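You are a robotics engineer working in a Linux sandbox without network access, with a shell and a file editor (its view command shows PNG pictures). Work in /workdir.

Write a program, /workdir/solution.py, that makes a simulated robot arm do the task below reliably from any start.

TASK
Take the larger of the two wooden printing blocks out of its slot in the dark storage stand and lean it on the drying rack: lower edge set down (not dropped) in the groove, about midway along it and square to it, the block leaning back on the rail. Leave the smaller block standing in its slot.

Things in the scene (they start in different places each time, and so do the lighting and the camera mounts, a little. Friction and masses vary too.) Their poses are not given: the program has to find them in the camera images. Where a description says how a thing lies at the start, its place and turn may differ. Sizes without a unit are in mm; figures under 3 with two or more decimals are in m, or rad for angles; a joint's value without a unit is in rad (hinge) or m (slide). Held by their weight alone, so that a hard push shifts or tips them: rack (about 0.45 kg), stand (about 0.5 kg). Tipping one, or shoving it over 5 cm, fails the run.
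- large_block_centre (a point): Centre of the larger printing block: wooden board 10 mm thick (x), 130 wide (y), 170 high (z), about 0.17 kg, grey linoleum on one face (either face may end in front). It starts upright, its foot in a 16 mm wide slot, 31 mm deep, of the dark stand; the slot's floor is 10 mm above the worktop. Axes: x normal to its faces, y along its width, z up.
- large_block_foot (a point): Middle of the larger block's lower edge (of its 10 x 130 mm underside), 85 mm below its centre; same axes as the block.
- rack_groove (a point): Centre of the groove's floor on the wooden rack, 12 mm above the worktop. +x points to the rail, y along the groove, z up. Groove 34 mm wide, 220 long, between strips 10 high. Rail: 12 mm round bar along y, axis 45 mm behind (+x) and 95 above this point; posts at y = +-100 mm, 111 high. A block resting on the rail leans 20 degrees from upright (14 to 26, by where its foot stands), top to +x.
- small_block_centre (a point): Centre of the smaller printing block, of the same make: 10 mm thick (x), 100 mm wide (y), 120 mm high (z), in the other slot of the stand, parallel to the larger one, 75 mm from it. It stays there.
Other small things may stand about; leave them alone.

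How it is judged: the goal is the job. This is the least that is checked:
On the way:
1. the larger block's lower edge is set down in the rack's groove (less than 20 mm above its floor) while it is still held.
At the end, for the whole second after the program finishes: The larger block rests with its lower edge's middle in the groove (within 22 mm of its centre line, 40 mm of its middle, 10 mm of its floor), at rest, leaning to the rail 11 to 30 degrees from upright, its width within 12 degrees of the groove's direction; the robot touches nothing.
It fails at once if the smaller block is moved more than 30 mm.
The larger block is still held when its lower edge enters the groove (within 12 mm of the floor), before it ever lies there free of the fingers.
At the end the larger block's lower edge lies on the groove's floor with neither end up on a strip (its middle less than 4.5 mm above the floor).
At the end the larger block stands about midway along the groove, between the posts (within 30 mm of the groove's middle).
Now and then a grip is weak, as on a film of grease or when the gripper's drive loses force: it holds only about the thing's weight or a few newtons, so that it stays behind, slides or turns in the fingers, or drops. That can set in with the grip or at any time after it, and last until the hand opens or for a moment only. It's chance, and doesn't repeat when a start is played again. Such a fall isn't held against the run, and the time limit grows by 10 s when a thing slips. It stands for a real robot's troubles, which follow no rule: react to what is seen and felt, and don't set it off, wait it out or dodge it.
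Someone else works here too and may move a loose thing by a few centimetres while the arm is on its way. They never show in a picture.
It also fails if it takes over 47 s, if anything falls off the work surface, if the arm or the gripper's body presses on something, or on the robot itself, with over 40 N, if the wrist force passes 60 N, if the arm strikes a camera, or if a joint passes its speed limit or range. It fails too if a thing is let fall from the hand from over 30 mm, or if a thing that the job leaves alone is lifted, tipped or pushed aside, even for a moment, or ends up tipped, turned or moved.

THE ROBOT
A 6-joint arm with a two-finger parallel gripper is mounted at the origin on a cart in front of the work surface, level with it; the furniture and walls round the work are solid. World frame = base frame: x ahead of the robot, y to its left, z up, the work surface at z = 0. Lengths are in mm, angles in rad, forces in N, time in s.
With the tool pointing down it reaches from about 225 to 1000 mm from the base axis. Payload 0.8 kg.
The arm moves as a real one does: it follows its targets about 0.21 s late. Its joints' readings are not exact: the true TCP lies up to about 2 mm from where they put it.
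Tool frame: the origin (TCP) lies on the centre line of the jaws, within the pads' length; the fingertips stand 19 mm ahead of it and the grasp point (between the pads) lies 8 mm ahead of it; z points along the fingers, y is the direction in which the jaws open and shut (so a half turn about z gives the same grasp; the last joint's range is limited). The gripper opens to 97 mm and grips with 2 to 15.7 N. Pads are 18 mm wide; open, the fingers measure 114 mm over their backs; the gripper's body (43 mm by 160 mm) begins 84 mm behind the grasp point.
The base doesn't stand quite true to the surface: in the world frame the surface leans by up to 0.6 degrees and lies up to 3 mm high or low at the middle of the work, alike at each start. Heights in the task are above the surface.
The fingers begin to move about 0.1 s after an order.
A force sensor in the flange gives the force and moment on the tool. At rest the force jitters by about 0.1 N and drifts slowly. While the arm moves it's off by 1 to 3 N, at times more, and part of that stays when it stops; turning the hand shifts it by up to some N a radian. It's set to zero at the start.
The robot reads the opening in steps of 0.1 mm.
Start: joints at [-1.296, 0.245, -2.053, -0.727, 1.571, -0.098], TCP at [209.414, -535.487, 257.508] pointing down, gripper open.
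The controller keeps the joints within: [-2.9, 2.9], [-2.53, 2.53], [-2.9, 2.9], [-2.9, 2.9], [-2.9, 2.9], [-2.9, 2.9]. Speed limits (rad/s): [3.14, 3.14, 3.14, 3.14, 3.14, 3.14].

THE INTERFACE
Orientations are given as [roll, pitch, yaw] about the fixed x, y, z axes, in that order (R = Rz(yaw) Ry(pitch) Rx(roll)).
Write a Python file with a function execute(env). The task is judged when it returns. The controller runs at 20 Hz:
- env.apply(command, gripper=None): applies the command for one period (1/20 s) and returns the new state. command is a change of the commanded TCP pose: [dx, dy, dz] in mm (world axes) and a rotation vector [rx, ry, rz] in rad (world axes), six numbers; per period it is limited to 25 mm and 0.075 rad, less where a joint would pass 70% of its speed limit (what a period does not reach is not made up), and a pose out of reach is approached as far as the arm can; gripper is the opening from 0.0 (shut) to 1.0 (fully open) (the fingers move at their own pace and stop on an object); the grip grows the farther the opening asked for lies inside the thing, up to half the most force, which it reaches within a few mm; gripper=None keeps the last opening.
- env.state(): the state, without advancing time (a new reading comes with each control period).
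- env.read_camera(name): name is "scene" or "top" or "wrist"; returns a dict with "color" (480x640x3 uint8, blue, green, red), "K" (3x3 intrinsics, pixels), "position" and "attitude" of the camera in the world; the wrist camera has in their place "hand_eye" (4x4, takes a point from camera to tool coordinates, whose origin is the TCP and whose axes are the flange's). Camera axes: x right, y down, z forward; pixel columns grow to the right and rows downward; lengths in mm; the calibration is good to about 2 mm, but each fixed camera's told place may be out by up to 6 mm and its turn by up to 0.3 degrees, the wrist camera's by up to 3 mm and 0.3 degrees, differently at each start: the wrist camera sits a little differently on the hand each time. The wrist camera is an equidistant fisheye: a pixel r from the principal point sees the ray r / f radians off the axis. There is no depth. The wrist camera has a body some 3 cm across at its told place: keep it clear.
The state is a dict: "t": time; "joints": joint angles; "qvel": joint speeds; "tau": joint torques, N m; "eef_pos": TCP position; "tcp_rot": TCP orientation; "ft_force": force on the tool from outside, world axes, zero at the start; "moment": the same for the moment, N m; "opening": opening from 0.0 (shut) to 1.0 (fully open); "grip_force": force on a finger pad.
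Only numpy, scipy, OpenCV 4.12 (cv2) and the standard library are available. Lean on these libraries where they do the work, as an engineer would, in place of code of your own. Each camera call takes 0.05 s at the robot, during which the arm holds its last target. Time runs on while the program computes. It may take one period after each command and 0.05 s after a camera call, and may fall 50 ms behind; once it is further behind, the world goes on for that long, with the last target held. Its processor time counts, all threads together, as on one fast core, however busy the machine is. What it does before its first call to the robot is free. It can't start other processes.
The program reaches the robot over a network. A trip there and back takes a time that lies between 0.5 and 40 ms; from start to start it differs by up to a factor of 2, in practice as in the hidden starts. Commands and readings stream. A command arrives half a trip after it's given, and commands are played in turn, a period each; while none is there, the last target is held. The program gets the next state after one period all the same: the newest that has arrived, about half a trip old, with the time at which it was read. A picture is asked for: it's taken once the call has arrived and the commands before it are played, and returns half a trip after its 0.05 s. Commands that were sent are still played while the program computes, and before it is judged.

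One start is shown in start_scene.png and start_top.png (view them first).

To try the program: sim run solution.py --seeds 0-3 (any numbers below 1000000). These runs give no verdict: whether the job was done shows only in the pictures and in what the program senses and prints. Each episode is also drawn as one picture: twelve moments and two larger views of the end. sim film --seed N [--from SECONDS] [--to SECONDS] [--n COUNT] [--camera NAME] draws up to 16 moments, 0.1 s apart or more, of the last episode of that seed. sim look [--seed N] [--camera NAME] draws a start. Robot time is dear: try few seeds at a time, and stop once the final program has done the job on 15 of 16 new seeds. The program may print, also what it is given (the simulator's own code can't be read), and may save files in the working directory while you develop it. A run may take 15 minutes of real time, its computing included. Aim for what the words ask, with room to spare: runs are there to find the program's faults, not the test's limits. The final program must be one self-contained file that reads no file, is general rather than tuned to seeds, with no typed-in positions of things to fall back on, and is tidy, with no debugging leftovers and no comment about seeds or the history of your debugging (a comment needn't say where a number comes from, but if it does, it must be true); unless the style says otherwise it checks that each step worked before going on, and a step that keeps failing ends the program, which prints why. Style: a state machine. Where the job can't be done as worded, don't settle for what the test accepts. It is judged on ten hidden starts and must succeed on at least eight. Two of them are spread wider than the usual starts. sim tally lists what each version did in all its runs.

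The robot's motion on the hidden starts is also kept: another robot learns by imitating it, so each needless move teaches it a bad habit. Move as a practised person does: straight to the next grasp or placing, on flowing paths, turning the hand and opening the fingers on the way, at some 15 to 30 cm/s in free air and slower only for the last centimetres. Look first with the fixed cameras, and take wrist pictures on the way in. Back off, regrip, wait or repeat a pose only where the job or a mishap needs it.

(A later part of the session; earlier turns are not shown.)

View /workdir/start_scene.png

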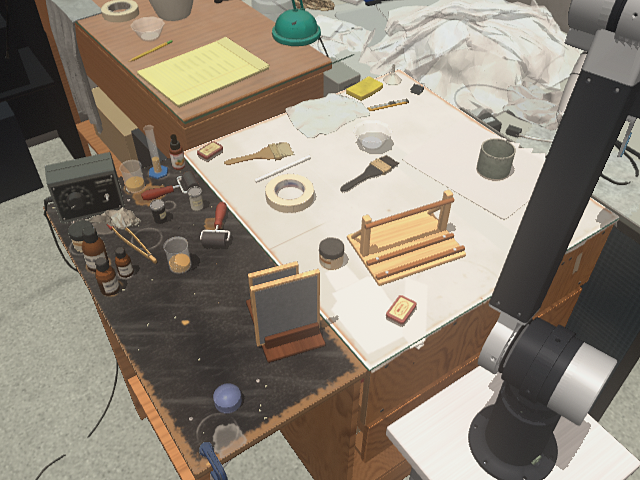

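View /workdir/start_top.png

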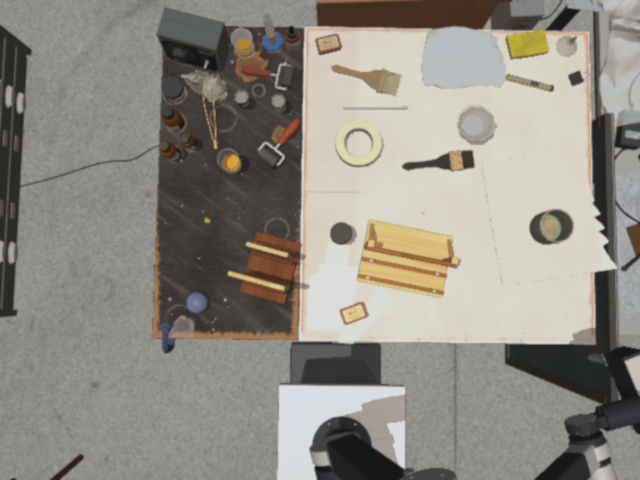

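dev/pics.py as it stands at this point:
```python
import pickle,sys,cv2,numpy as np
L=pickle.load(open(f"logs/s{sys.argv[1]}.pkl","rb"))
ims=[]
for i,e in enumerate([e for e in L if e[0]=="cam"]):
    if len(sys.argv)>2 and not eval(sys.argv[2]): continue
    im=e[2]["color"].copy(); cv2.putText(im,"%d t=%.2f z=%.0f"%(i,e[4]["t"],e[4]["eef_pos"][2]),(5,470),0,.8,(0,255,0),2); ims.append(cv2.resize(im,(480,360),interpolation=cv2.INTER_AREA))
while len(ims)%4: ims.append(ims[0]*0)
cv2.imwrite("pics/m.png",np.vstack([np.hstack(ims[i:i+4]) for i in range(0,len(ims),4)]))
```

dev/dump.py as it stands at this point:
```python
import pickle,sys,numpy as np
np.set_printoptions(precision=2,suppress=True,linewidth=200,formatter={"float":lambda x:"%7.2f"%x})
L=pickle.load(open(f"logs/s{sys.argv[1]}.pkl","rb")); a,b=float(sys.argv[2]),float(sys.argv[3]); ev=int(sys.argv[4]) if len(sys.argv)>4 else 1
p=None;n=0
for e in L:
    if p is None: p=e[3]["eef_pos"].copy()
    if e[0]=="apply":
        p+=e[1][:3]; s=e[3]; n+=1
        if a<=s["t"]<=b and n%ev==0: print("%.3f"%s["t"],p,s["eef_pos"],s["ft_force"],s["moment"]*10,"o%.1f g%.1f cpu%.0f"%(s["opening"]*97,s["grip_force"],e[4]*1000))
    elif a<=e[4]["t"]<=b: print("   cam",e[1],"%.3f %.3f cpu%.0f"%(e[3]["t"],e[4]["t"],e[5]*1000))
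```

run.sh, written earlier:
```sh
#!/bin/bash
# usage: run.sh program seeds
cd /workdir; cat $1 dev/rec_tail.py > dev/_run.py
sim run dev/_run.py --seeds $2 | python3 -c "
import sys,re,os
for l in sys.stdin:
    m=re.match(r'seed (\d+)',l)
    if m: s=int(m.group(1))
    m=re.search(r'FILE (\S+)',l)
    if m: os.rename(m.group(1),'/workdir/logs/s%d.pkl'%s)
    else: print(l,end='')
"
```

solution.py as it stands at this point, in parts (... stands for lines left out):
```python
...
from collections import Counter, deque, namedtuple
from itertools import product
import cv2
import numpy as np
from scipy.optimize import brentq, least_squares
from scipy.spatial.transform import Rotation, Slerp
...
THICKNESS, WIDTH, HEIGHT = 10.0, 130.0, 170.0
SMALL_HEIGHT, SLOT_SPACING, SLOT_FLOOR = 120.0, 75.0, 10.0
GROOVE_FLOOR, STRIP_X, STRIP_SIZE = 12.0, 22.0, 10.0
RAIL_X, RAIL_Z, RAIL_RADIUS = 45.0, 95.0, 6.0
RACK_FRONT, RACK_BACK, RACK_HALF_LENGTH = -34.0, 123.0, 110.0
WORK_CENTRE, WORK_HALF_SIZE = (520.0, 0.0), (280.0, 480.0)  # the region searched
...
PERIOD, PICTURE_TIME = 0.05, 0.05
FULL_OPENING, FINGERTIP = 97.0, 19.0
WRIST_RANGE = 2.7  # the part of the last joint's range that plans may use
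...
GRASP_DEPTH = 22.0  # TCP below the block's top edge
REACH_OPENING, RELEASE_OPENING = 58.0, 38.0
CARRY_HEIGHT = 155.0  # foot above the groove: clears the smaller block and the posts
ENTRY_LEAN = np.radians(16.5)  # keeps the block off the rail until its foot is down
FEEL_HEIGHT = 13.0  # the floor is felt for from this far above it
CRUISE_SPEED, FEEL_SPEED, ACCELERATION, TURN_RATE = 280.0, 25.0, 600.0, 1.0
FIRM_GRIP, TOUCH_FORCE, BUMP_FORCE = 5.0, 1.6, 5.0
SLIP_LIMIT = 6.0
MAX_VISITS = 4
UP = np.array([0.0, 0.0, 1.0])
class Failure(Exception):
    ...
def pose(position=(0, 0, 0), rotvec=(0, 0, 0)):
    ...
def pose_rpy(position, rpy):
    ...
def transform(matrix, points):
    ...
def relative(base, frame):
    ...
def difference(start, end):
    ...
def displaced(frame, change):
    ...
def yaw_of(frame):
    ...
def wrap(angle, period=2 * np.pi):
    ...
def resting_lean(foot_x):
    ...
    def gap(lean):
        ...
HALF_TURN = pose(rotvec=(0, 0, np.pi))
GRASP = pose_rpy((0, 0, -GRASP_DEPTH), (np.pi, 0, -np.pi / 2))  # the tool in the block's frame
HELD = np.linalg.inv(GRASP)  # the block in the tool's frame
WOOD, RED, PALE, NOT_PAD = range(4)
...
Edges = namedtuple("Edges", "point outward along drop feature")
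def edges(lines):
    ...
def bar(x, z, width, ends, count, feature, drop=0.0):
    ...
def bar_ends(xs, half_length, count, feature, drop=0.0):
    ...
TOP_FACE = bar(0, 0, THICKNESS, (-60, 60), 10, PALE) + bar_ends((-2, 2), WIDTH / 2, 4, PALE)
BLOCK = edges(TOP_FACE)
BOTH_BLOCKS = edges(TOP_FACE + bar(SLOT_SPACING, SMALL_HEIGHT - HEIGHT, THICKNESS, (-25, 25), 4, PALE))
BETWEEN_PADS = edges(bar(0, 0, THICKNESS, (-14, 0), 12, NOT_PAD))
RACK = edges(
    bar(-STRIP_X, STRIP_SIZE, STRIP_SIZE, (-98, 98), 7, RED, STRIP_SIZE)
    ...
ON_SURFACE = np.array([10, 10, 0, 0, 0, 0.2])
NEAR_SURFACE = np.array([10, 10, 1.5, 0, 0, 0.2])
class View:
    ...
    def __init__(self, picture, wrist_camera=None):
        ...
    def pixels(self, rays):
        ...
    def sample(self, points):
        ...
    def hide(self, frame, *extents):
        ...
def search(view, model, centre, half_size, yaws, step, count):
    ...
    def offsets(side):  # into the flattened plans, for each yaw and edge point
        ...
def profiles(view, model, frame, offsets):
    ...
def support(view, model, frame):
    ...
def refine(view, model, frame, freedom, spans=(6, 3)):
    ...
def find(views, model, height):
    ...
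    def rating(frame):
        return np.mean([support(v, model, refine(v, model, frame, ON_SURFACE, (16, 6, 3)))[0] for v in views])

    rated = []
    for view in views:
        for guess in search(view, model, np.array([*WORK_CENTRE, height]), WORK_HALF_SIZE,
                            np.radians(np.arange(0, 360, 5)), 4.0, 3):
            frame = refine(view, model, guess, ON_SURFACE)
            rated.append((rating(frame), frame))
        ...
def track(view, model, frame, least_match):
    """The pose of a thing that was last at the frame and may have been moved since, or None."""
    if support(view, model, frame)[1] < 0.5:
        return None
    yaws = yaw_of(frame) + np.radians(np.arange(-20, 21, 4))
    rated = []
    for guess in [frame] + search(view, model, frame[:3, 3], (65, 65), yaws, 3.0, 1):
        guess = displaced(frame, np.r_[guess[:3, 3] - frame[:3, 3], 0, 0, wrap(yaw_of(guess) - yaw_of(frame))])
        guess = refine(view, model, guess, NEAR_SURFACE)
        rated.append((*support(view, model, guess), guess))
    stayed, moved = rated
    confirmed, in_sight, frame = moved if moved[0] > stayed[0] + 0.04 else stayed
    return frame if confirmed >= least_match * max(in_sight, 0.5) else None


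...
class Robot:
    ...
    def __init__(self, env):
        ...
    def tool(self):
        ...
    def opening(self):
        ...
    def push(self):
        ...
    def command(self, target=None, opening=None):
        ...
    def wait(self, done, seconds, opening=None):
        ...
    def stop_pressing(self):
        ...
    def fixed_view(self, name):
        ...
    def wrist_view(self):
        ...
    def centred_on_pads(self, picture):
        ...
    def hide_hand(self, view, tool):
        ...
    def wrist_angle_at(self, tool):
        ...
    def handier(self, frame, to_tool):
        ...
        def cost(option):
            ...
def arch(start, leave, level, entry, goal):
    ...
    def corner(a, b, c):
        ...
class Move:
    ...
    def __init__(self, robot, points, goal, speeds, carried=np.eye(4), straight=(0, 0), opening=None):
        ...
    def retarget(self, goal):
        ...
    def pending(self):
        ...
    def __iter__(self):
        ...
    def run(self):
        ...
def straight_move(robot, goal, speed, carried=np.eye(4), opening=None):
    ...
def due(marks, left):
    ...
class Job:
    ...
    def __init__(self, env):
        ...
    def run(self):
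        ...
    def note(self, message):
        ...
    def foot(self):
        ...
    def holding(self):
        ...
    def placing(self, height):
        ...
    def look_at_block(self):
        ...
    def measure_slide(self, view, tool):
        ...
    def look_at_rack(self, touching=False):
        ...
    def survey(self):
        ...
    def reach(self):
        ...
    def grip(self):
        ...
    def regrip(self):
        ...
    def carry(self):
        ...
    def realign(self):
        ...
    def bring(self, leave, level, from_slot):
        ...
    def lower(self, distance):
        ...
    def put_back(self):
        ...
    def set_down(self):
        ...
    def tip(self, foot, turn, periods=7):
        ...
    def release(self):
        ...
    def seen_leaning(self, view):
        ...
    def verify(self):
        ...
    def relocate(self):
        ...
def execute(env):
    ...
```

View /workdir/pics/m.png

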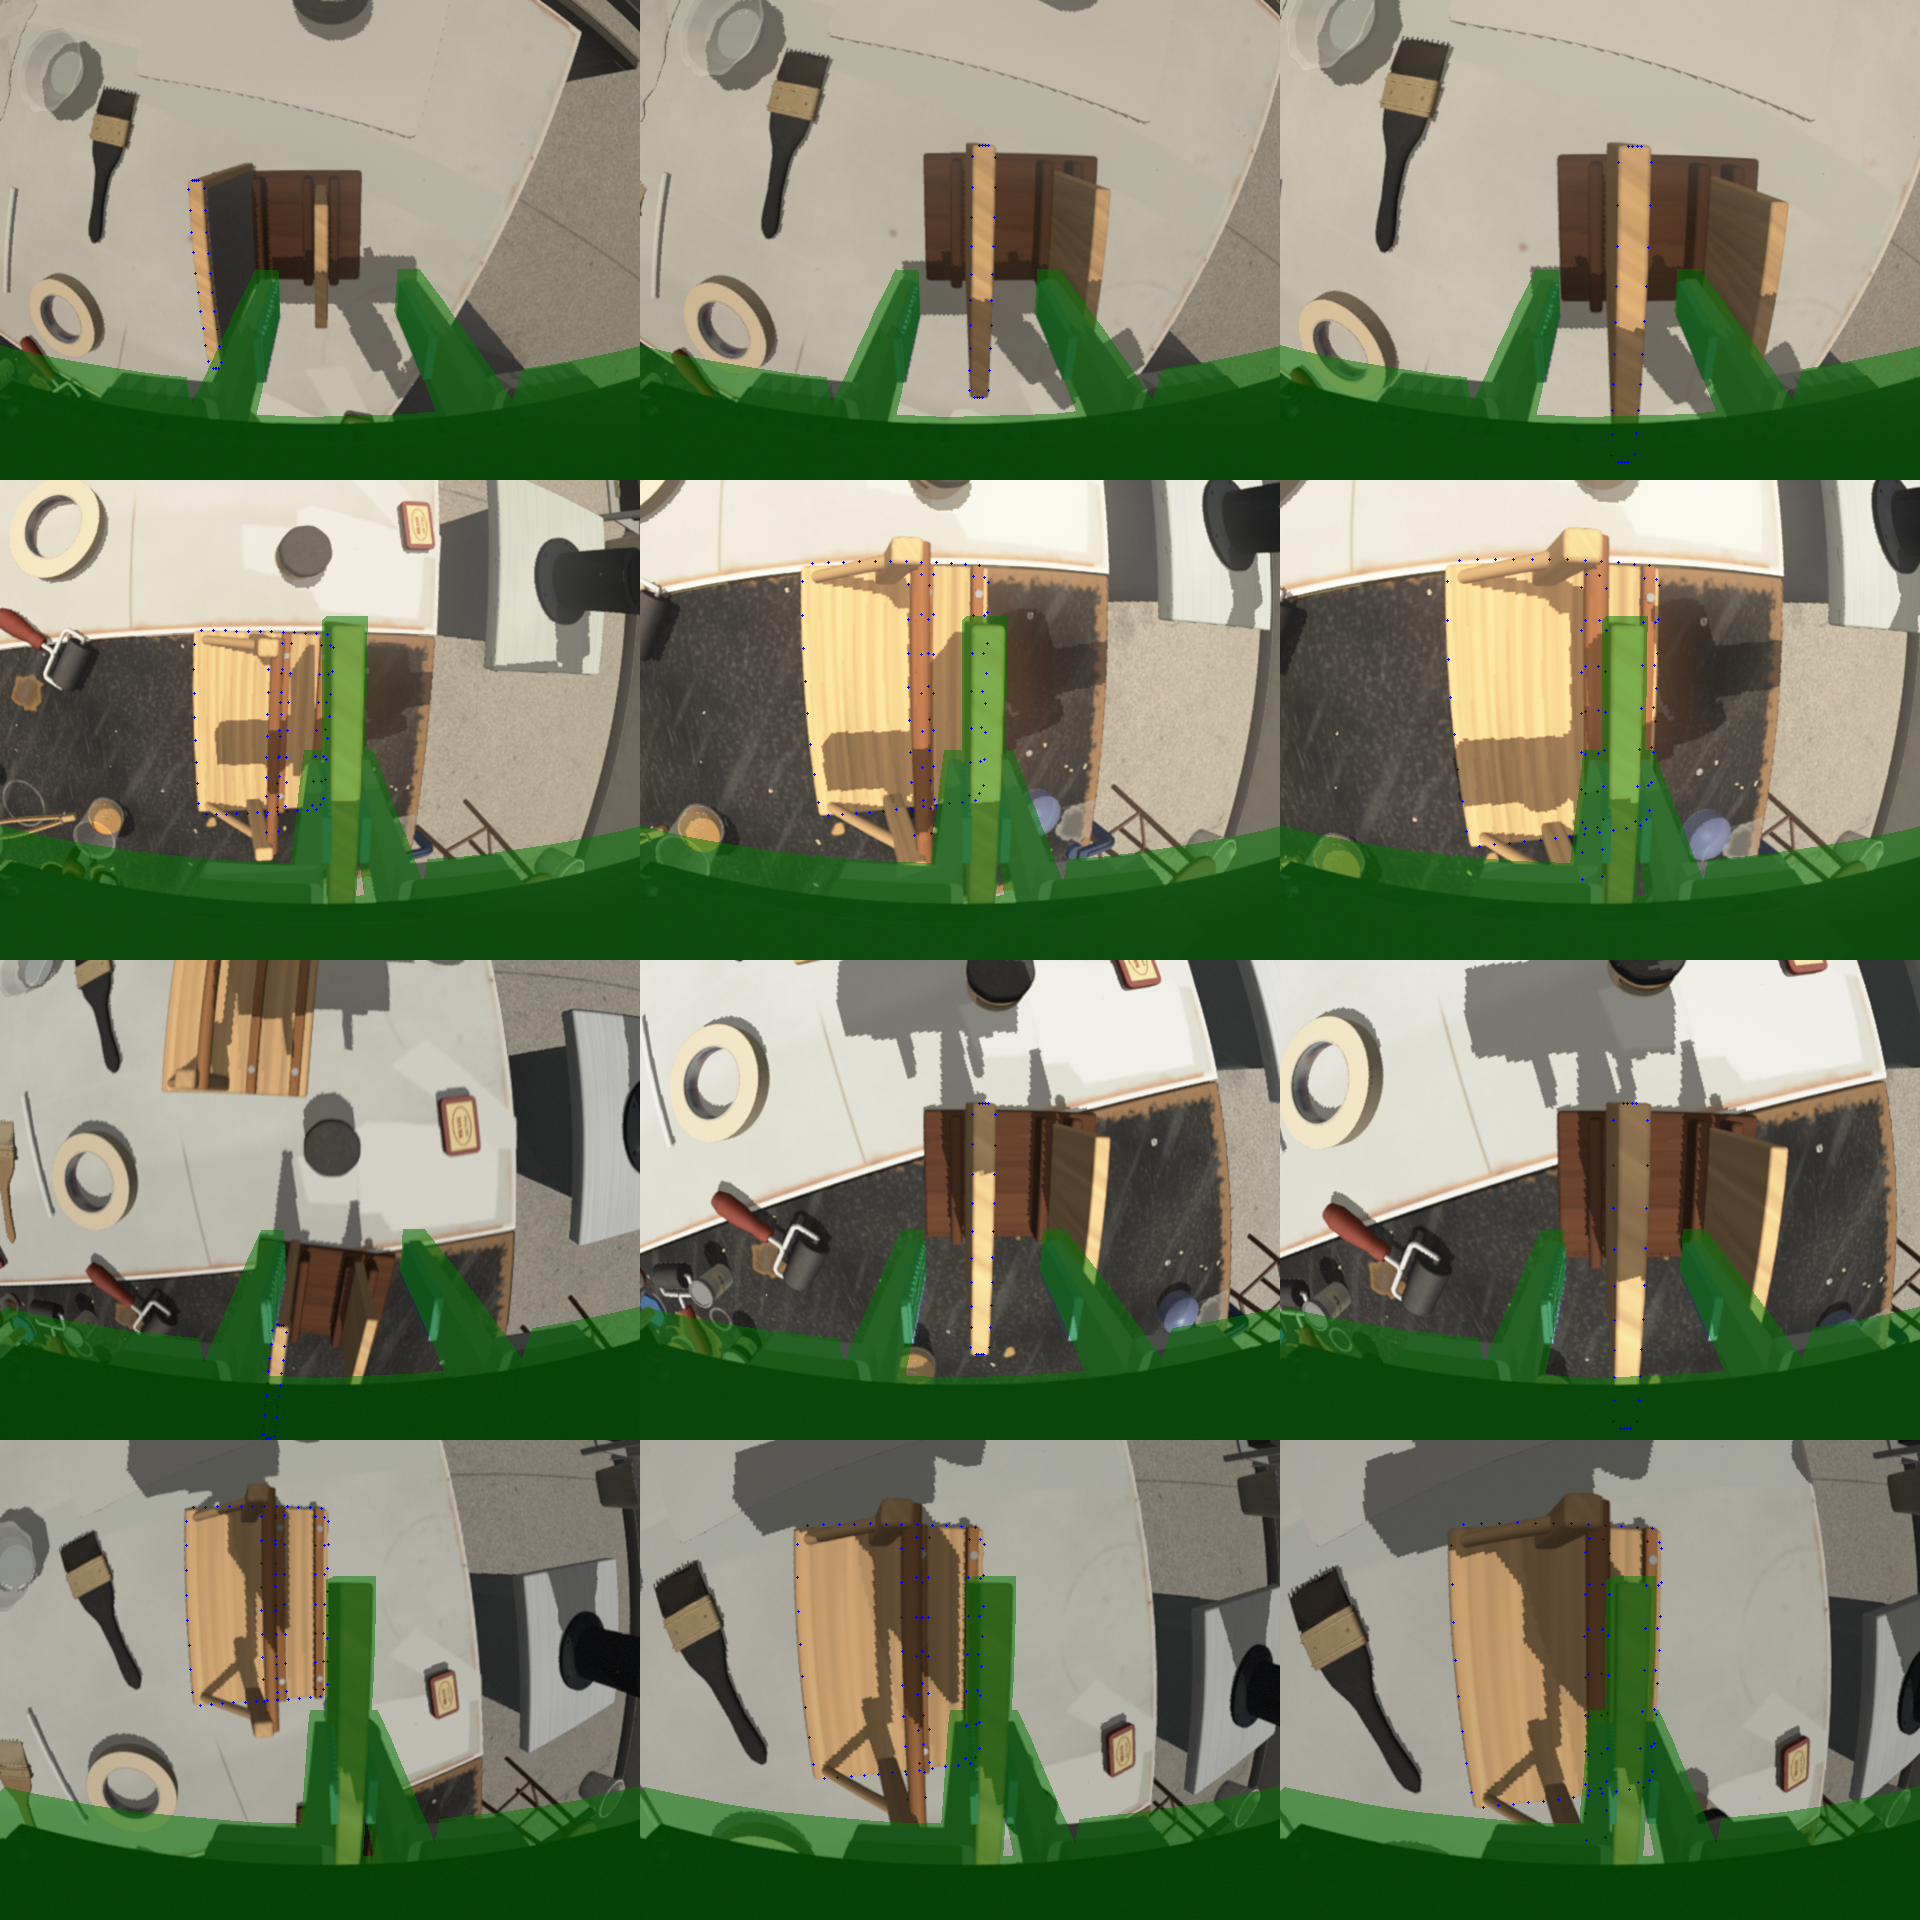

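```bash
cd /workdir; python3 - <<'E'
s=open("solution.py").read()
s=s.replace('''            frame = refine(view, model, guess, ON_SURFACE)
            rated.append((rating(frame), frame))''','''            frame = refine(view, model, guess, ON_SURFACE, (20, 6, 3))
            rated.append((rating(frame), frame))''')
s=s.replace('''    if support(view, model, frame)[1] < 0.5:
        return None
''','''    in_sight = support(view, model, frame)[1]
    if in_sight < 0.5:
        return None
    freedom = NEAR_SURFACE if view.fisheye and in_sight > 0.75 else ON_SURFACE  # height needs a near, full view
''').replace("guess = refine(view, model, guess, NEAR_SURFACE)","guess = refine(view, model, guess, freedom)")
open("solution.py","w").write(s)
E
python3 dev/t4.py | head -24; dev/run.sh solution.py 3-6
```

```text
0 [472.7 205.7] -14 [ 436.8 -162.4] 6 0.44 0.72 cal -1.0
1 [ 524.4 -240.2] -156 [442.6 232.7] -2 0.25 0.55 cal 1.8
2 [552.2 142.1] 164 [ 509.5 -188.6] -13 0.27 0.53 cal -0.8
3 [ 490.4 -236.5] 16 [495.1  95. ] -10 0.17 0.38 cal -0.3
4 [556.2 159.1] 150 [ 418.4 -157.9] -10 0.18 0.38 cal -0.2
5 [ 342.9 -241.7] -1 [476.6 221.6] -13 0.17 0.38 cal -1.0
6 [608.7 280.6] 161 [ 431.1 -144. ] -5 0.18 0.37 cal -1.1
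7 [ 468.5 -111.6] -20 [465.8 232.8] 10 0.17 0.42 cal 0.7
8 [551.6 134. ] -10 [ 481.6 -146.1] -4 0.21 0.45 cal 0.7
9 [ 617.3 -213.2] 172 [513.  206.1] 12 0.17 0.37 cal -1.5
10 [489.2 177.1] 169 [ 464.7 -254.3] 10 0.17 0.39 cal 1.8
11 [574.8 227.7] 160 [ 356.7 -216.2] -11 0.17 0.38 cal -1.2
12 [ 506.4 -125.8] 13 [445.8 286.2] -11 0.17 0.37 cal 0.1
13 [ 474.4 -176.2] 16 [426.7 221.1] -14 0.17 0.36 cal -1.8
14 [ 413.  -161.3] 21 [520.8 313.4] 6 0.17 0.35 cal 0.0
15 [443.9 232.6] 168 [ 430.9 -122.3] -4 0.18 0.36 cal 2.5
16 [ 346.8 -272.7] -35 [390.9 278.3] 10 0.17 0.36 cal 0.3
17 [443.7 208.1] 3 [ 462.9 -208.6] 3 0.17 0.36 cal 0.2
18 [ 550.1 -130.5] -179 [398.8 179.7] 2 0.17 0.37 cal -0.7
19 [ 511.9 -168.1] 169 [440.1 228.8] 1 0.17 0.34 cal 0.0
20 [ 474.8 -168.4] -12 [422. 182.] 14 0.17 0.35 cal -0.5
21 [585.6 262. ] -7 [440.3 -85.3] -11 0.16 0.35 cal -0.5
22 [ 454.8 -126.4] -164 [540.  279.6] 9 0.17 0.35 cal -0.6
23 [660.8 194.1] 180 [ 516.2 -112. ] -8 0.17 0.35 cal -0.5
seed 3: ran (11.37 s, 0.38 s of it while the program computed)
  peaks (forces smoothed over 0.04 s; joint_speed as a share of its limit): {'wrist_N': 14.73, 'joint_speed': 0.31}; upsets: ['rack was moved 25 mm at 6.1 s']
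  printed:
    DBG lift slide 0.5
    DBG rack 226 False [495.1  95.   12. ] -9.5 slide 0.5
    DBG rack 119 True [484.7 122.7  12. ] -10.6 slide 0.6
    DBG rack 47 True [484.2 121.2  12. ] -10.6 slide 0.5
    DBG rack 11 True [484.9 120.3  12. ] -10.5 slide 0.5
    DBG down True True [ 2.3 -0.2 -0.4] 8.2
    DBG lean (array([ 52.6,   0.6, 154.6]), (np.float32(0.6546984), np.float64(1.0)))
    DBG lean (array([ 54.1,   1.5, 163.2]), (np.float32(0.72762495), np.float64(1.0)))
seed 4: ran (22.62 s, 0.31 s of it while the program computed)
  peaks (forces smoothed over 0.04 s; joint_speed as a share of its limit): {'wrist_N': 15.64, 'joint_speed': 0.36}
  printed:
    3.8 s: the block has been moved
    DBG lift slide 8.1
    6.3 s: the grip is slipping
    DBG lift slide 0.0
    DBG rack 230 True [ 428.7 -142.6   12. ] -9.6 slide 0.0
    DBG rack 111 True [ 429.4 -142.5   12. ] -9.5 slide 0.0
    DBG rack 49 True [ 427.7 -142.9    8.8] -9.6 slide 0.0
    DBG rack 9 True [ 428.5 -142.2    8.8] -10.0 slide 0.0
    DBG down False True [ 0.6 -1.4 -9. ] 13.1
    13.1 s: the foot is not on the groove's floor (off by 1, -1, -9 mm)
    DBG rack 80 True [ 428.1 -141.7    8.8] -10.4 slide 0.0
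    DBG rack 49 True [ 428.4 -141.9    8.8] -10.4 slide 0.0
    DBG rack 9 True [ 428.4 -142.1    8.8] -10.0 slide 0.0
    DBG down False True [ 0.4 -1.4 -9.1] 15.5
    15.5 s: the foot is not on the groove's floor (off by 0, -1, -9 mm)
    DBG rack 80 True [ 428.4 -141.7    8.8] -10.4 slide 0.0
    DBG rack 49 True [ 428.2 -141.6    8.8] -10.5 slide 0.0
    DBG rack 9 True [ 428.6 -142.     8.8] -10.1 slide 0.0
    DBG down False True [ 0.4 -1.1 -9.1] 17.8
    17.8 s: the foot is not on the groove's floor (off by 0, -1, -9 mm)
    DBG rack 80 True [ 428.4 -141.7    8.8] -10.4 slide 0.0
    DBG rack 49 True [ 428.6 -141.9    8.8] -10.4 slide 0.0
    DBG rack 9 True [ 428.6 -142.     8.8] -10.2 slide 0.0
    DBG down False True [ 0.4 -0.9 -9.1] 20.2
    20.2 s: the foot is not on the groove's floor (off by 0, -1, -9 mm)
    DBG rack 80 True [ 428.8 -141.7    8.8] -10.4 slide 0.0
    DBG rack 49 True [ 428.2 -141.5    8.8] -10.6 slide 0.0
    DBG rack 9 True [ 428.7 -142.1    8.8] -10.2 slide 0.0
    Stopped: 'set_down' was tried 4 times without success
seed 5: ran (11.63 s, 0.47 s of it while the program computed)
  peaks (forces smoothed over 0.04 s; joint_speed as a share of its limit): {'wrist_N': 15.09, 'joint_speed': 0.3}
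  printed:
    DBG lift slide 1.3
    DBG rack 217 True [481.5 226.4  12. ] -13.5 slide 0.9
    DBG rack 111 True [480.1 226.5   7.3] -13.7 slide 0.6
    DBG rack 50 True [479.  221.8  13.2] -13.4 slide 0.7
    DBG rack 10 True [480.1 222.6  13.2] -13.7 slide 0.9
    DBG down True True [ 2.7  0.3 -2.9] 8.4
    DBG lean (array([ 61.6,  -1. , 159.9]), (np.float32(0.6660612), np.float64(1.0)))
    DBG lean (array([ 50.9,  -0.5, 164.3]), (np.float32(0.61185205), np.float64(1.0)))
seed 6: ran (13.51 s, 0.68 s of it while the program computed)
  peaks (forces smoothed over 0.04 s; joint_speed as a share of its limit): {'wrist_N': 14.39, 'joint_speed': 0.31}
  printed:
    DBG lift slide 0.4
    DBG rack 223 True [ 432.5 -124.1   12. ] -5.0 slide 0.9
    DBG rack 117 True [ 431.8 -124.4   16.1] -4.9 slide 0.7
    DBG rack 46 True [ 432.2 -124.    12.6] -5.2 slide 0.6
    DBG rack 11 True [ 433.  -123.3   12.6] -5.7 slide 0.8
    DBG down True True [ 2.7 -1.2  1.7] 10.3
    DBG lean (array([ 53.6,   0.4, 155.7]), (np.float32(0.7440055), np.float64(1.0)))
    DBG lean (array([ 56.6,   0.7, 162.3]), (np.float32(0.8050478), np.float64(1.0)))
seed 3 drawn, picture: /workdir/pics/film_34_3.png
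seed 4 drawn, picture: /workdir/pics/film_34_4.png
seed 5 drawn, picture: /workdir/pics/film_34_5.png
seed 6 drawn, picture: /workdir/pics/film_34_6.png
4 run
```

```bash
cd /workdir; python3 dev/pics.py 4 "3<=i<=22"; python3 dev/dump.py 4 2.6 9.5 2 | cut -c1-135
```

View /workdir/pics/m.png

```text
2.617 [ 447.33  -58.76  258.00] [ 415.17 -116.23  259.59] [   0.33    0.92    0.56] [   0.81    0.07   -0.00] o58.0 g0.0 cpu0
2.717 [ 459.85  -33.71  258.00] [ 427.57  -91.52  259.86] [  -0.83    2.66   -0.26] [   0.88    0.04   -0.08] o58.0 g0.0 cpu0
2.817 [ 472.37   -8.67  258.00] [ 440.05  -66.83  260.06] [  -0.45    2.20    0.51] [   0.96    0.14   -0.01] o58.0 g0.0 cpu0
2.917 [ 484.89   16.38  258.00] [ 452.62  -42.12  260.32] [  -0.01    4.14    0.35] [   0.70    0.06    0.02] o58.0 g0.0 cpu0
3.017 [ 497.21   41.02  258.00] [ 465.38  -17.40  260.73] [  -1.23    3.10   -0.56] [   0.96    0.28   -0.02] o58.0 g0.0 cpu0
3.117 [ 508.52   63.66  257.83] [ 477.89    7.33  260.97] [  -0.42    3.80    0.93] [   1.09    0.10   -0.10] o58.0 g0.0 cpu0
3.217 [ 518.82   84.27  256.72] [ 489.97   31.48  261.07] [   0.88    4.14    1.03] [   1.06   -0.13   -0.09] o58.0 g0.0 cpu0
3.317 [ 528.18  102.99  254.52] [ 501.35   54.32  260.91] [   1.29    2.65    1.83] [   1.28   -0.13   -0.03] o58.0 g0.0 cpu0
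   cam wrist 3.367 3.450 cpu0
3.500 [ 538.58  122.25  248.44] [ 519.56   91.06  258.70] [   0.31    4.28   -0.05] [   1.36   -0.29   -0.06] o58.0 g0.0 cpu36
3.600 [ 541.19  124.37  242.19] [ 525.71  104.30  256.54] [   0.97    4.69    0.69] [   1.23   -0.21   -0.02] o58.0 g0.0 cpu0
3.700 [ 542.31  123.52  233.57] [ 531.90  114.48  252.15] [  -0.54    3.53    0.48] [   1.14    0.14   -0.12] o58.0 g0.0 cpu0
   cam wrist 3.700 3.775 cpu0
   cam wrist 3.825 3.908 cpu0
3.958 [ 546.18  130.14  232.91] [ 540.51  122.52  236.30] [  -0.57    3.24   -0.25] [   1.15    0.17   -0.07] o58.0 g0.0 cpu37
4.058 [ 551.59  139.36  232.20] [ 542.37  124.19  234.97] [  -0.48    3.42   -0.27] [   0.94    0.18   -0.10] o58.0 g0.0 cpu1
4.158 [ 558.85  151.50  228.35] [ 545.91  129.18  234.43] [  -1.20    1.94   -0.10] [   0.73    0.31    0.09] o58.0 g0.0 cpu0
   cam wrist 4.208 4.283 cpu0
4.333 [ 563.05  158.52  210.51] [ 555.73  144.72  230.58] [   0.40    3.90   -0.59] [   1.39   -0.13   -0.08] o58.0 g0.0 cpu31
4.433 [ 563.23  158.84  198.98] [ 559.64  151.41  225.00] [   0.64    2.89    0.62] [   1.38   -0.21   -0.13] o58.0 g0.0 cpu0
4.533 [ 563.23  158.85  188.22] [ 562.73  155.67  215.43] [   0.26    3.99   -0.63] [   1.21   -0.05    0.11] o58.0 g0.0 cpu0
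   cam wrist 4.533 4.608 cpu0
4.708 [ 562.80  158.43  174.71] [ 566.24  158.40  198.59] [   0.60    3.55    0.01] [   1.08   -0.03   -0.11] o58.0 g0.0 cpu0
4.808 [ 562.62  158.25  166.21] [ 565.34  158.41  189.38] [   0.29    2.68    1.04] [   1.15   -0.04   -0.14] o58.0 g0.0 cpu0
   cam wrist 4.858 4.942 cpu0
4.992 [ 562.23  158.37  153.06] [ 563.40  158.05  171.90] [   0.08    3.56   -0.64] [   1.05    0.08   -0.01] o58.0 g0.0 cpu43
5.092 [ 561.86  158.55  145.66] [ 563.20  158.03  165.54] [  -0.28    4.97    0.34] [   1.28    0.20   -0.03] o58.0 g0.0 cpu0
5.192 [ 561.77  158.59  143.85] [ 562.97  157.99  157.53] [  -0.05    3.45    0.15] [   1.15   -0.25   -0.01] o58.0 g0.0 cpu0
5.292 [ 561.77  158.59  143.85] [ 562.10  157.82  149.94] [   0.12    3.72    0.60] [   1.26   -0.02   -0.17] o57.0 g0.0 cpu0
5.392 [ 561.77  158.59  143.85] [ 561.84  157.78  146.32] [  -0.67    3.85    0.13] [   1.37    0.01   -0.10] o45.4 g0.0 cpu0
5.492 [ 561.77  158.59  143.85] [ 562.04  157.82  145.40] [   0.40    3.96    0.37] [   1.32   -0.02   -0.22] o31.0 g0.0 cpu0
5.592 [ 561.77  158.59  143.85] [ 562.15  157.84  145.20] [   0.36    3.97    0.30] [   1.20   -0.11   -0.06] o16.2 g0.0 cpu0
   cam wrist 5.642 5.717 cpu0
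5.767 [ 561.77  158.59  145.35] [ 562.12  158.16  145.16] [  -0.34    3.09    1.18] [  -0.38    0.52   -0.18] o10.0 g7.8 cpu27
5.867 [ 561.77  158.59  152.85] [ 562.13  158.22  145.17] [   0.41    3.29   -0.36] [   0.50   -0.97    0.04] o10.0 g7.2 cpu0
5.967 [ 561.77  158.59  165.35] [ 561.53  158.10  144.75] [   1.40    2.98   -0.03] [   0.30   -2.50    0.05] o10.0 g7.0 cpu0
6.067 [ 561.77  158.59  178.35] [ 558.86  157.33  147.27] [   2.64    2.39   -1.60] [  -2.30   -5.98    0.01] o10.3 g7.0 cpu0
6.167 [ 561.77  158.59  191.35] [ 557.74  157.24  157.59] [   0.50    3.27   -2.05] [  -0.11   -2.18    0.06] o10.1 g7.0 cpu0
   cam wrist 6.217 6.292 cpu0
6.342 [ 561.77  158.59  197.85] [ 559.21  157.56  181.29] [  -0.77    3.40   -2.33] [   1.15    0.15   -0.02] o10.0 g7.8 cpu16
6.442 [ 561.75  158.60  193.35] [ 560.30  157.86  190.99] [  -0.25    3.76   -2.13] [   1.14   -0.04   -0.21] o10.0 g7.8 cpu0
6.542 [ 561.72  158.61  185.35] [ 561.13  158.05  194.60] [   0.24    3.60   -1.24] [   0.95    0.05   -0.02] o10.0 g7.8 cpu0
6.642 [ 561.69  158.63  177.53] [ 561.49  158.12  194.77] [  -0.75    3.13   -2.03] [   0.82    0.94   -0.01] o10.0 g7.8 cpu1
6.742 [ 561.66  158.64  170.81] [ 564.28  158.62  192.95] [  -0.30    3.92   -1.31] [   0.97   -0.02   -0.24] o10.0 g7.8 cpu0
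6.842 [ 561.64  158.65  165.16] [ 567.43  159.41  188.08] [  -1.11    1.98   16.20] [  -1.06    4.40   -0.23] o10.1 g7.9 cpu0
6.942 [ 561.64  158.65  188.08] [ 568.94  159.88  183.53] [  -2.36    3.90   16.38] [   3.12    7.08    0.06] o10.4 g7.9 cpu0
7.042 [ 561.64  158.65  188.08] [ 566.65  159.51  181.65] [  -0.91    2.57   -1.75] [   0.38    0.99    0.00] o11.3 g0.0 cpu0
7.142 [ 561.64  158.65  188.08] [ 563.74  159.05  182.19] [   0.52    3.50   -0.59] [   1.17    0.07    0.09] o22.8 g0.1 cpu0
   cam wrist 7.192 7.275 cpu0
7.325 [ 561.29  159.09  186.69] [ 562.26  158.59  186.61] [   0.91    4.04    0.15] [   1.35   -0.04   -0.28] o37.5 g0.1 cpu28
7.425 [ 559.65  161.14  180.20] [ 562.15  158.49  187.66] [  -0.02    3.88   -0.21] [   1.31   -0.05   -0.05] o38.0 g0.1 cpu0
7.525 [ 557.77  163.49  172.79] [ 561.76  158.93  187.46] [   0.02    3.50   -0.25] [   0.94    0.33    0.05] o38.0 g0.1 cpu0
7.625 [ 555.90  165.83  165.37] [ 561.00  160.62  186.09] [   0.32    3.63    0.52] [   0.95    0.19   -0.10] o38.0 g0.1 cpu0
7.725 [ 554.08  168.11  158.16] [ 559.09  162.72  179.19] [   0.42    3.82    0.54] [   1.34    0.22   -0.27] o38.0 g0.1 cpu0
7.825 [ 552.52  170.05  152.01] [ 556.81  164.90  170.26] [   0.45    3.12    0.23] [   1.25    0.16    0.04] o38.0 g0.1 cpu0
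7.925 [ 551.22  171.69  146.84] [ 554.78  167.05  162.01] [  -0.23    4.74    0.24] [   1.34    0.55    0.00] o38.0 g0.1 cpu0
8.025 [ 550.12  173.06  142.49] [ 553.15  169.02  155.19] [  -0.27    3.91    0.78] [   1.40    0.33   -0.09] o38.0 g0.2 cpu0
8.125 [ 549.19  174.21  138.84] [ 551.81  170.66  149.59] [  -0.15    3.09    0.15] [   1.21    0.43   -0.13] o38.0 g0.2 cpu1
8.225 [ 548.56  175.01  136.33] [ 550.67  172.11  144.94] [   0.28    4.24    0.68] [   1.57    0.37   -0.10] o38.0 g0.2 cpu0
8.325 [ 548.56  175.01  136.33] [ 549.67  173.29  141.10] [  -0.61    4.28    0.64] [   1.54    0.43    0.03] o38.0 g0.2 cpu0
8.425 [ 548.56  175.01  136.33] [ 548.99  174.02  138.62] [  -0.80    4.02    0.34] [   1.61    0.34   -0.05] o32.0 g0.2 cpu0
8.525 [ 548.56  175.01  136.33] [ 549.03  173.99  137.75] [   2.43    4.27   -8.47] [  -0.40  -12.02    0.43] o18.5 g7.7 cpu0
   cam wrist 8.575 8.650 cpu0
8.700 [ 548.56  175.01  137.83] [ 547.93  174.57  136.60] [  -0.50    3.89   -2.16] [   2.32    1.78   -0.56] o10.0 g7.8 cpu18
8.800 [ 548.56  175.01  145.33] [ 547.87  174.57  136.54] [  -0.26    3.63   -1.62] [   1.74    1.51   -0.52] o10.0 g7.8 cpu0
8.900 [ 548.56  175.01  157.83] [ 546.69  174.28  135.71] [   0.81    4.31   -1.71] [   1.63   -0.41   -0.03] o10.0 g7.8 cpu0
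9.000 [ 548.56  175.01  170.83] [ 544.28  173.76  139.03] [   0.38    3.55   -3.27] [   1.11    0.11    0.03] o10.0 g7.8 cpu0
9.100 [ 548.56  175.01  183.83] [ 544.67  173.84  150.58] [   0.45    3.30   -0.91] [   1.22   -0.17   -0.09] o10.0 g7.8 cpu0
   cam wrist 9.150 9.233 cpu0
9.283 [ 548.49  174.84  206.32] [ 547.27  174.40  176.16] [   0.57    2.82   -2.64] [   0.88    0.01    0.06] o10.0 g7.8 cpu20
9.383 [ 547.89  173.34  226.74] [ 547.26  174.38  186.28] [  -0.01    3.73   -2.33] [   1.07   -0.07   -0.17] o10.0 g7.8 cpu0
9.483 [ 545.64  167.49  252.43] [ 546.80  174.29  200.64] [   0.67    4.19   -1.90] [   1.32   -0.25   -0.19] o10.0 g7.8 cpu0
```

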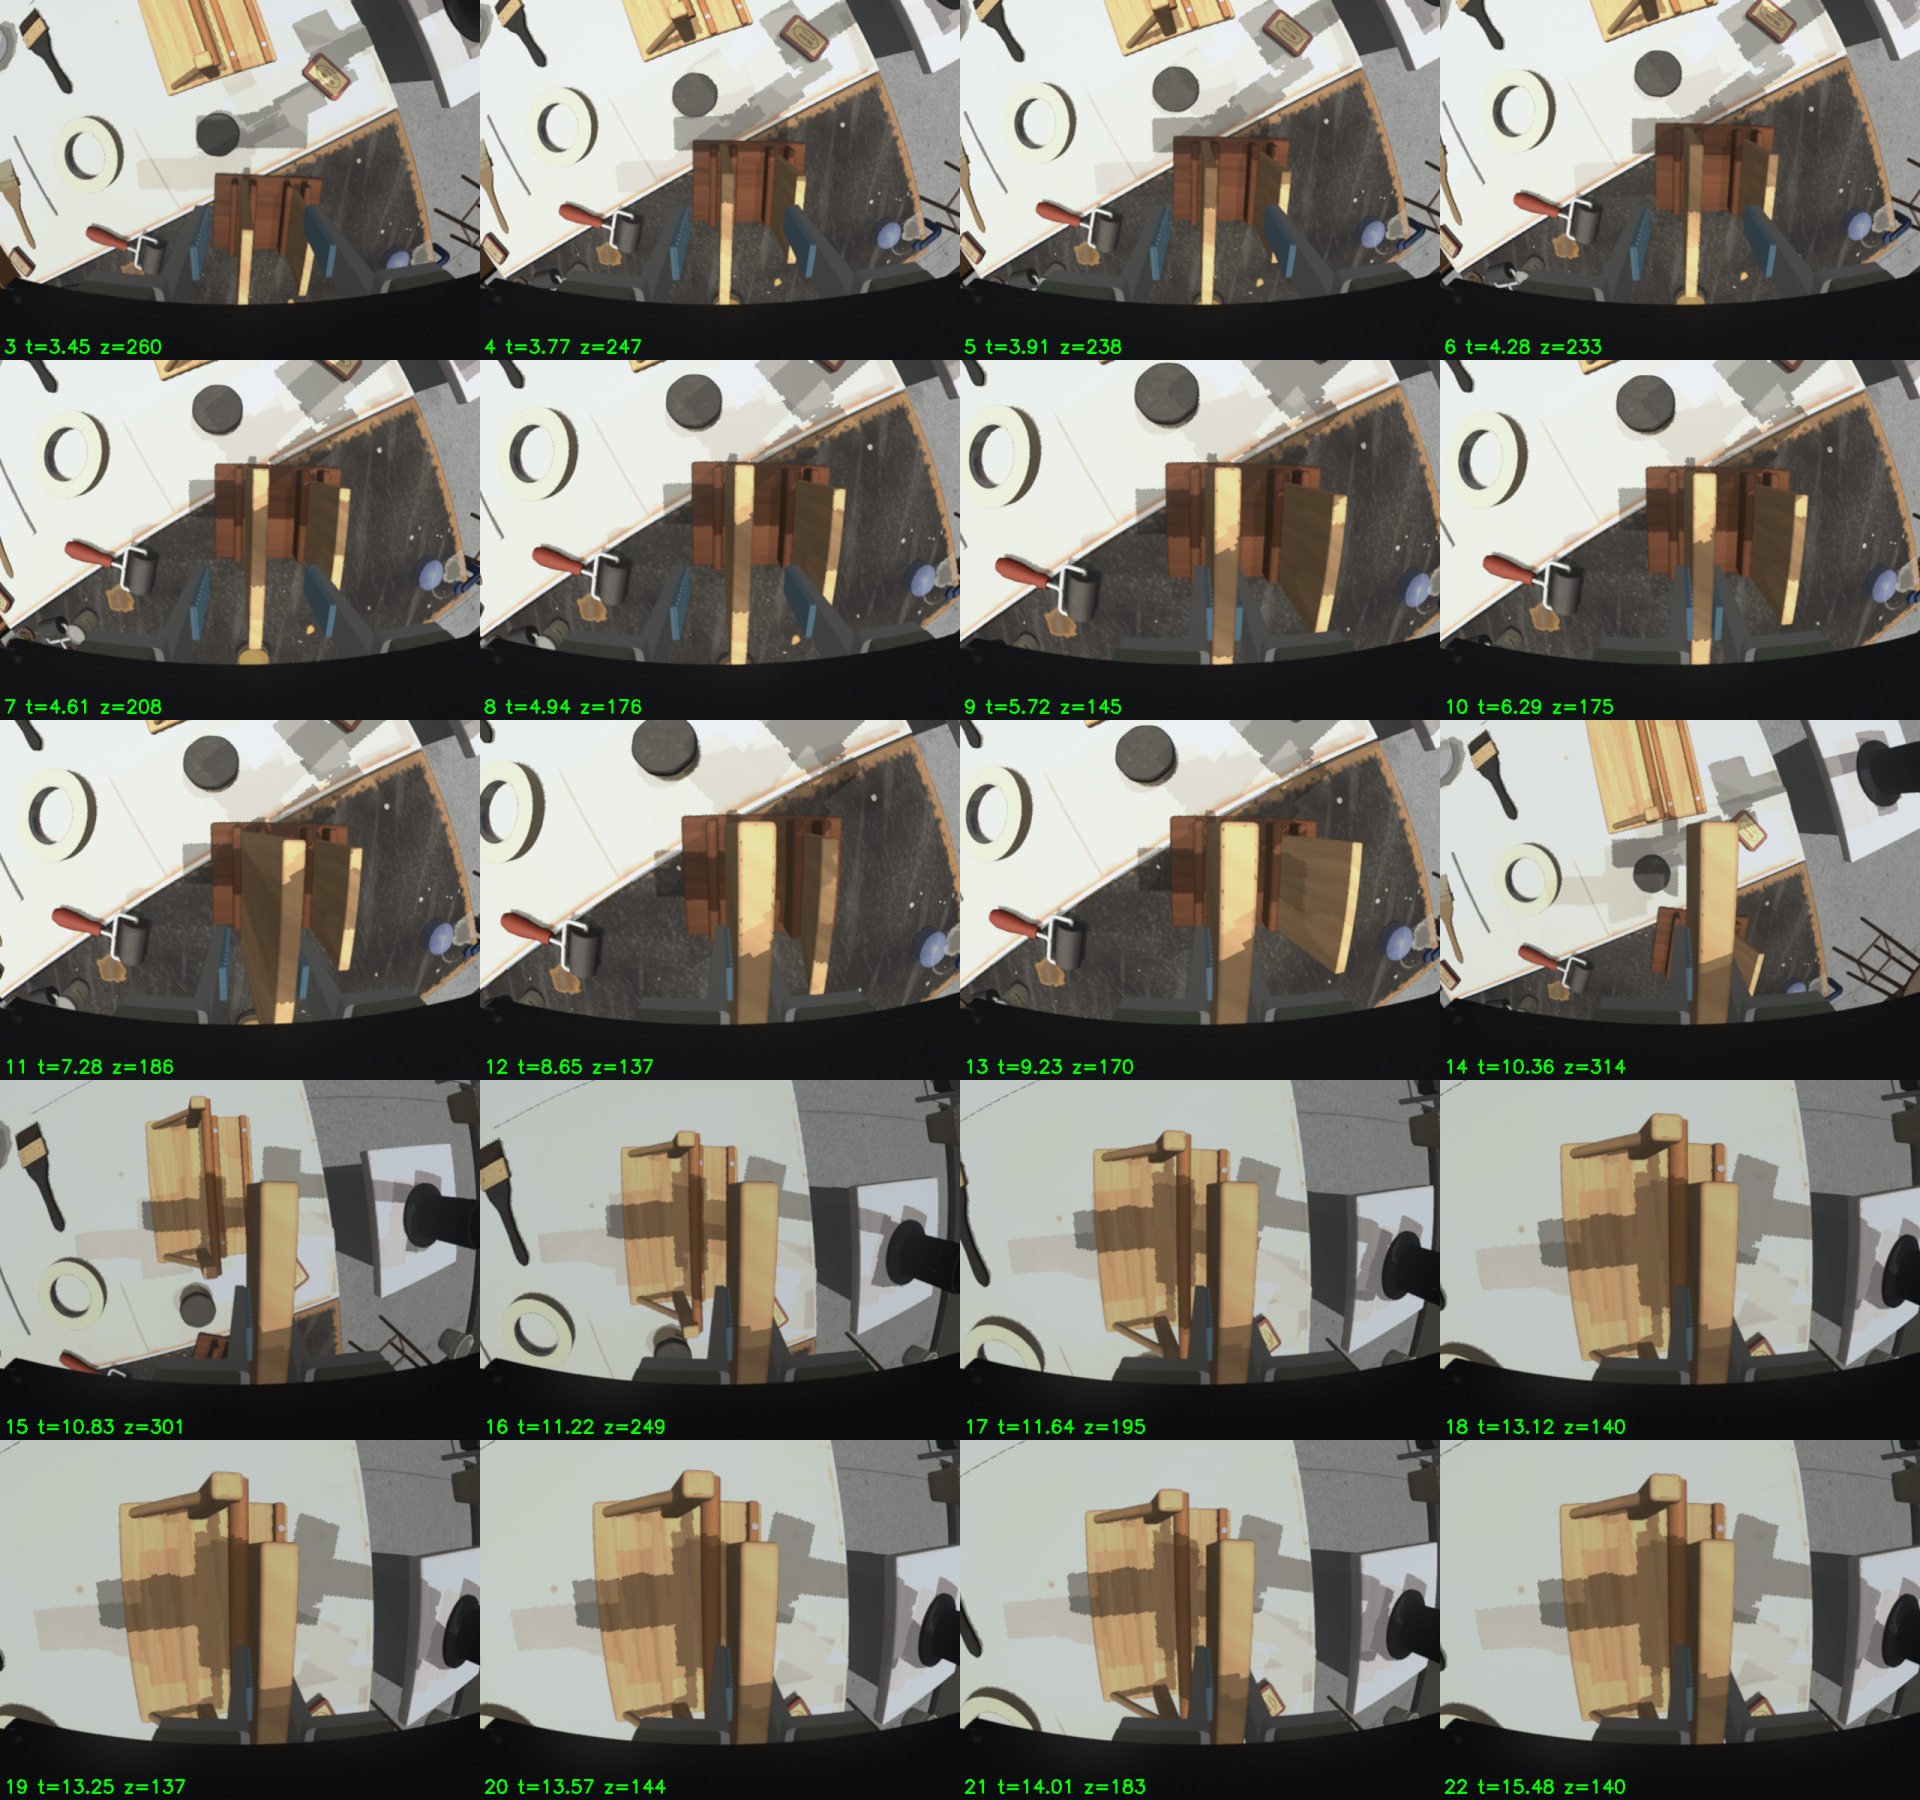

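```bash
cd /workdir; cat > dev/t5.py <<'E'
import pickle,time,sys
sys.path.insert(0,".")
from solution import *
np.set_printoptions(precision=2,suppress=True)
for s,m,z in ((7,RACK,12),(4,RACK,12),(6,BOTH_BLOCKS,180),(11,BOTH_BLOCKS,180)):
    d=pickle.load(open(f"data/s{s}.pkl","rb")); V=[View(d["top"]),View(d["scene"])]
    for g in search(V[0], m, np.array([*WORK_CENTRE, z]), WORK_HALF_SIZE,np.radians(np.arange(0, 360, 5)), 4.0, 4):
        f=refine(V[0],m,g,ON_SURFACE); h=refine(V[1],m,f,ON_SURFACE,(16,6,3))
        print(s,g[:2,3],f[:2,3],round(np.degrees(yaw_of(f))),"%.2f"%support(V[0],m,f)[0],"scene",h[:2,3],"%.2f"%support(V[1],m,h)[0], "re-refined %.2f"%support(V[0],m,refine(V[0],m,f,ON_SURFACE,(16,6,3)))[0])
E
python3 dev/t5.py
```

```text
7 [468. 216.] [468.94 215.59] 9 0.93 scene [460.11 216.55] 0.90 re-refined 0.93
7 [464. 240.] [465.73 233.48] 10 0.60 scene [460.11 216.55] 0.90 re-refined 0.93
7 [476. 188.] [473.49 187.36] 9 0.65 scene [465.78 184.72] 0.61 re-refined 0.65
7 [460. 260.] [461.49 260.26] 9 0.60 scene [453.32 258.96] 0.64 re-refined 0.65
4 [ 420. -140.] [ 421.55 -139.81] -10 0.97 scene [ 428.3  -143.26] 0.76 re-refined 0.97
4 [ 512. -152.] [ 509.52 -154.72] 170 0.71 scene [ 516.63 -157.27] 0.51 re-refined 0.71
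4 [ 416. -164.] [ 416.68 -168.57] -10 0.65 scene [ 423.   -177.26] 0.47 re-refined 0.65
4 [ 424. -112.] [ 426.35 -111.47] -10 0.68 scene [ 431.9  -121.19] 0.47 re-refined 0.68
6 [ 460. -128.] [ 460.52 -125.41] -5 0.83 scene [ 455.18 -120.95] 0.18 re-refined 0.79
6 [464. -88.] [463.52 -92.09] -5 0.81 scene [463.52 -92.09] 0.02 re-refined 0.81
6 [608. 276.] [608.68 280.58] 161 0.75 scene [614.61 285.47] 1.00 re-refined 0.75
6 [ 460. -144.] [ 459.34 -140.31] -5 0.79 scene [ 449.09 -139.33] 0.05 re-refined 0.79
11 [576. 228.] [574.79 227.64] 160 1.00 scene [574.12 230.78] 0.98 re-refined 1.00
11 [508. 260.] [509.14 262.7 ] -24 0.89 scene [504.11 254.81] 0.21 re-refined 0.89
11 [568. 212.] [571.05 217.37] 160 0.78 scene [574.13 230.76] 0.98 re-refined 1.00
11 [580. 244.] [580.85 243.69] 160 0.71 scene [574.11 230.77] 0.98 re-refined 1.00
```

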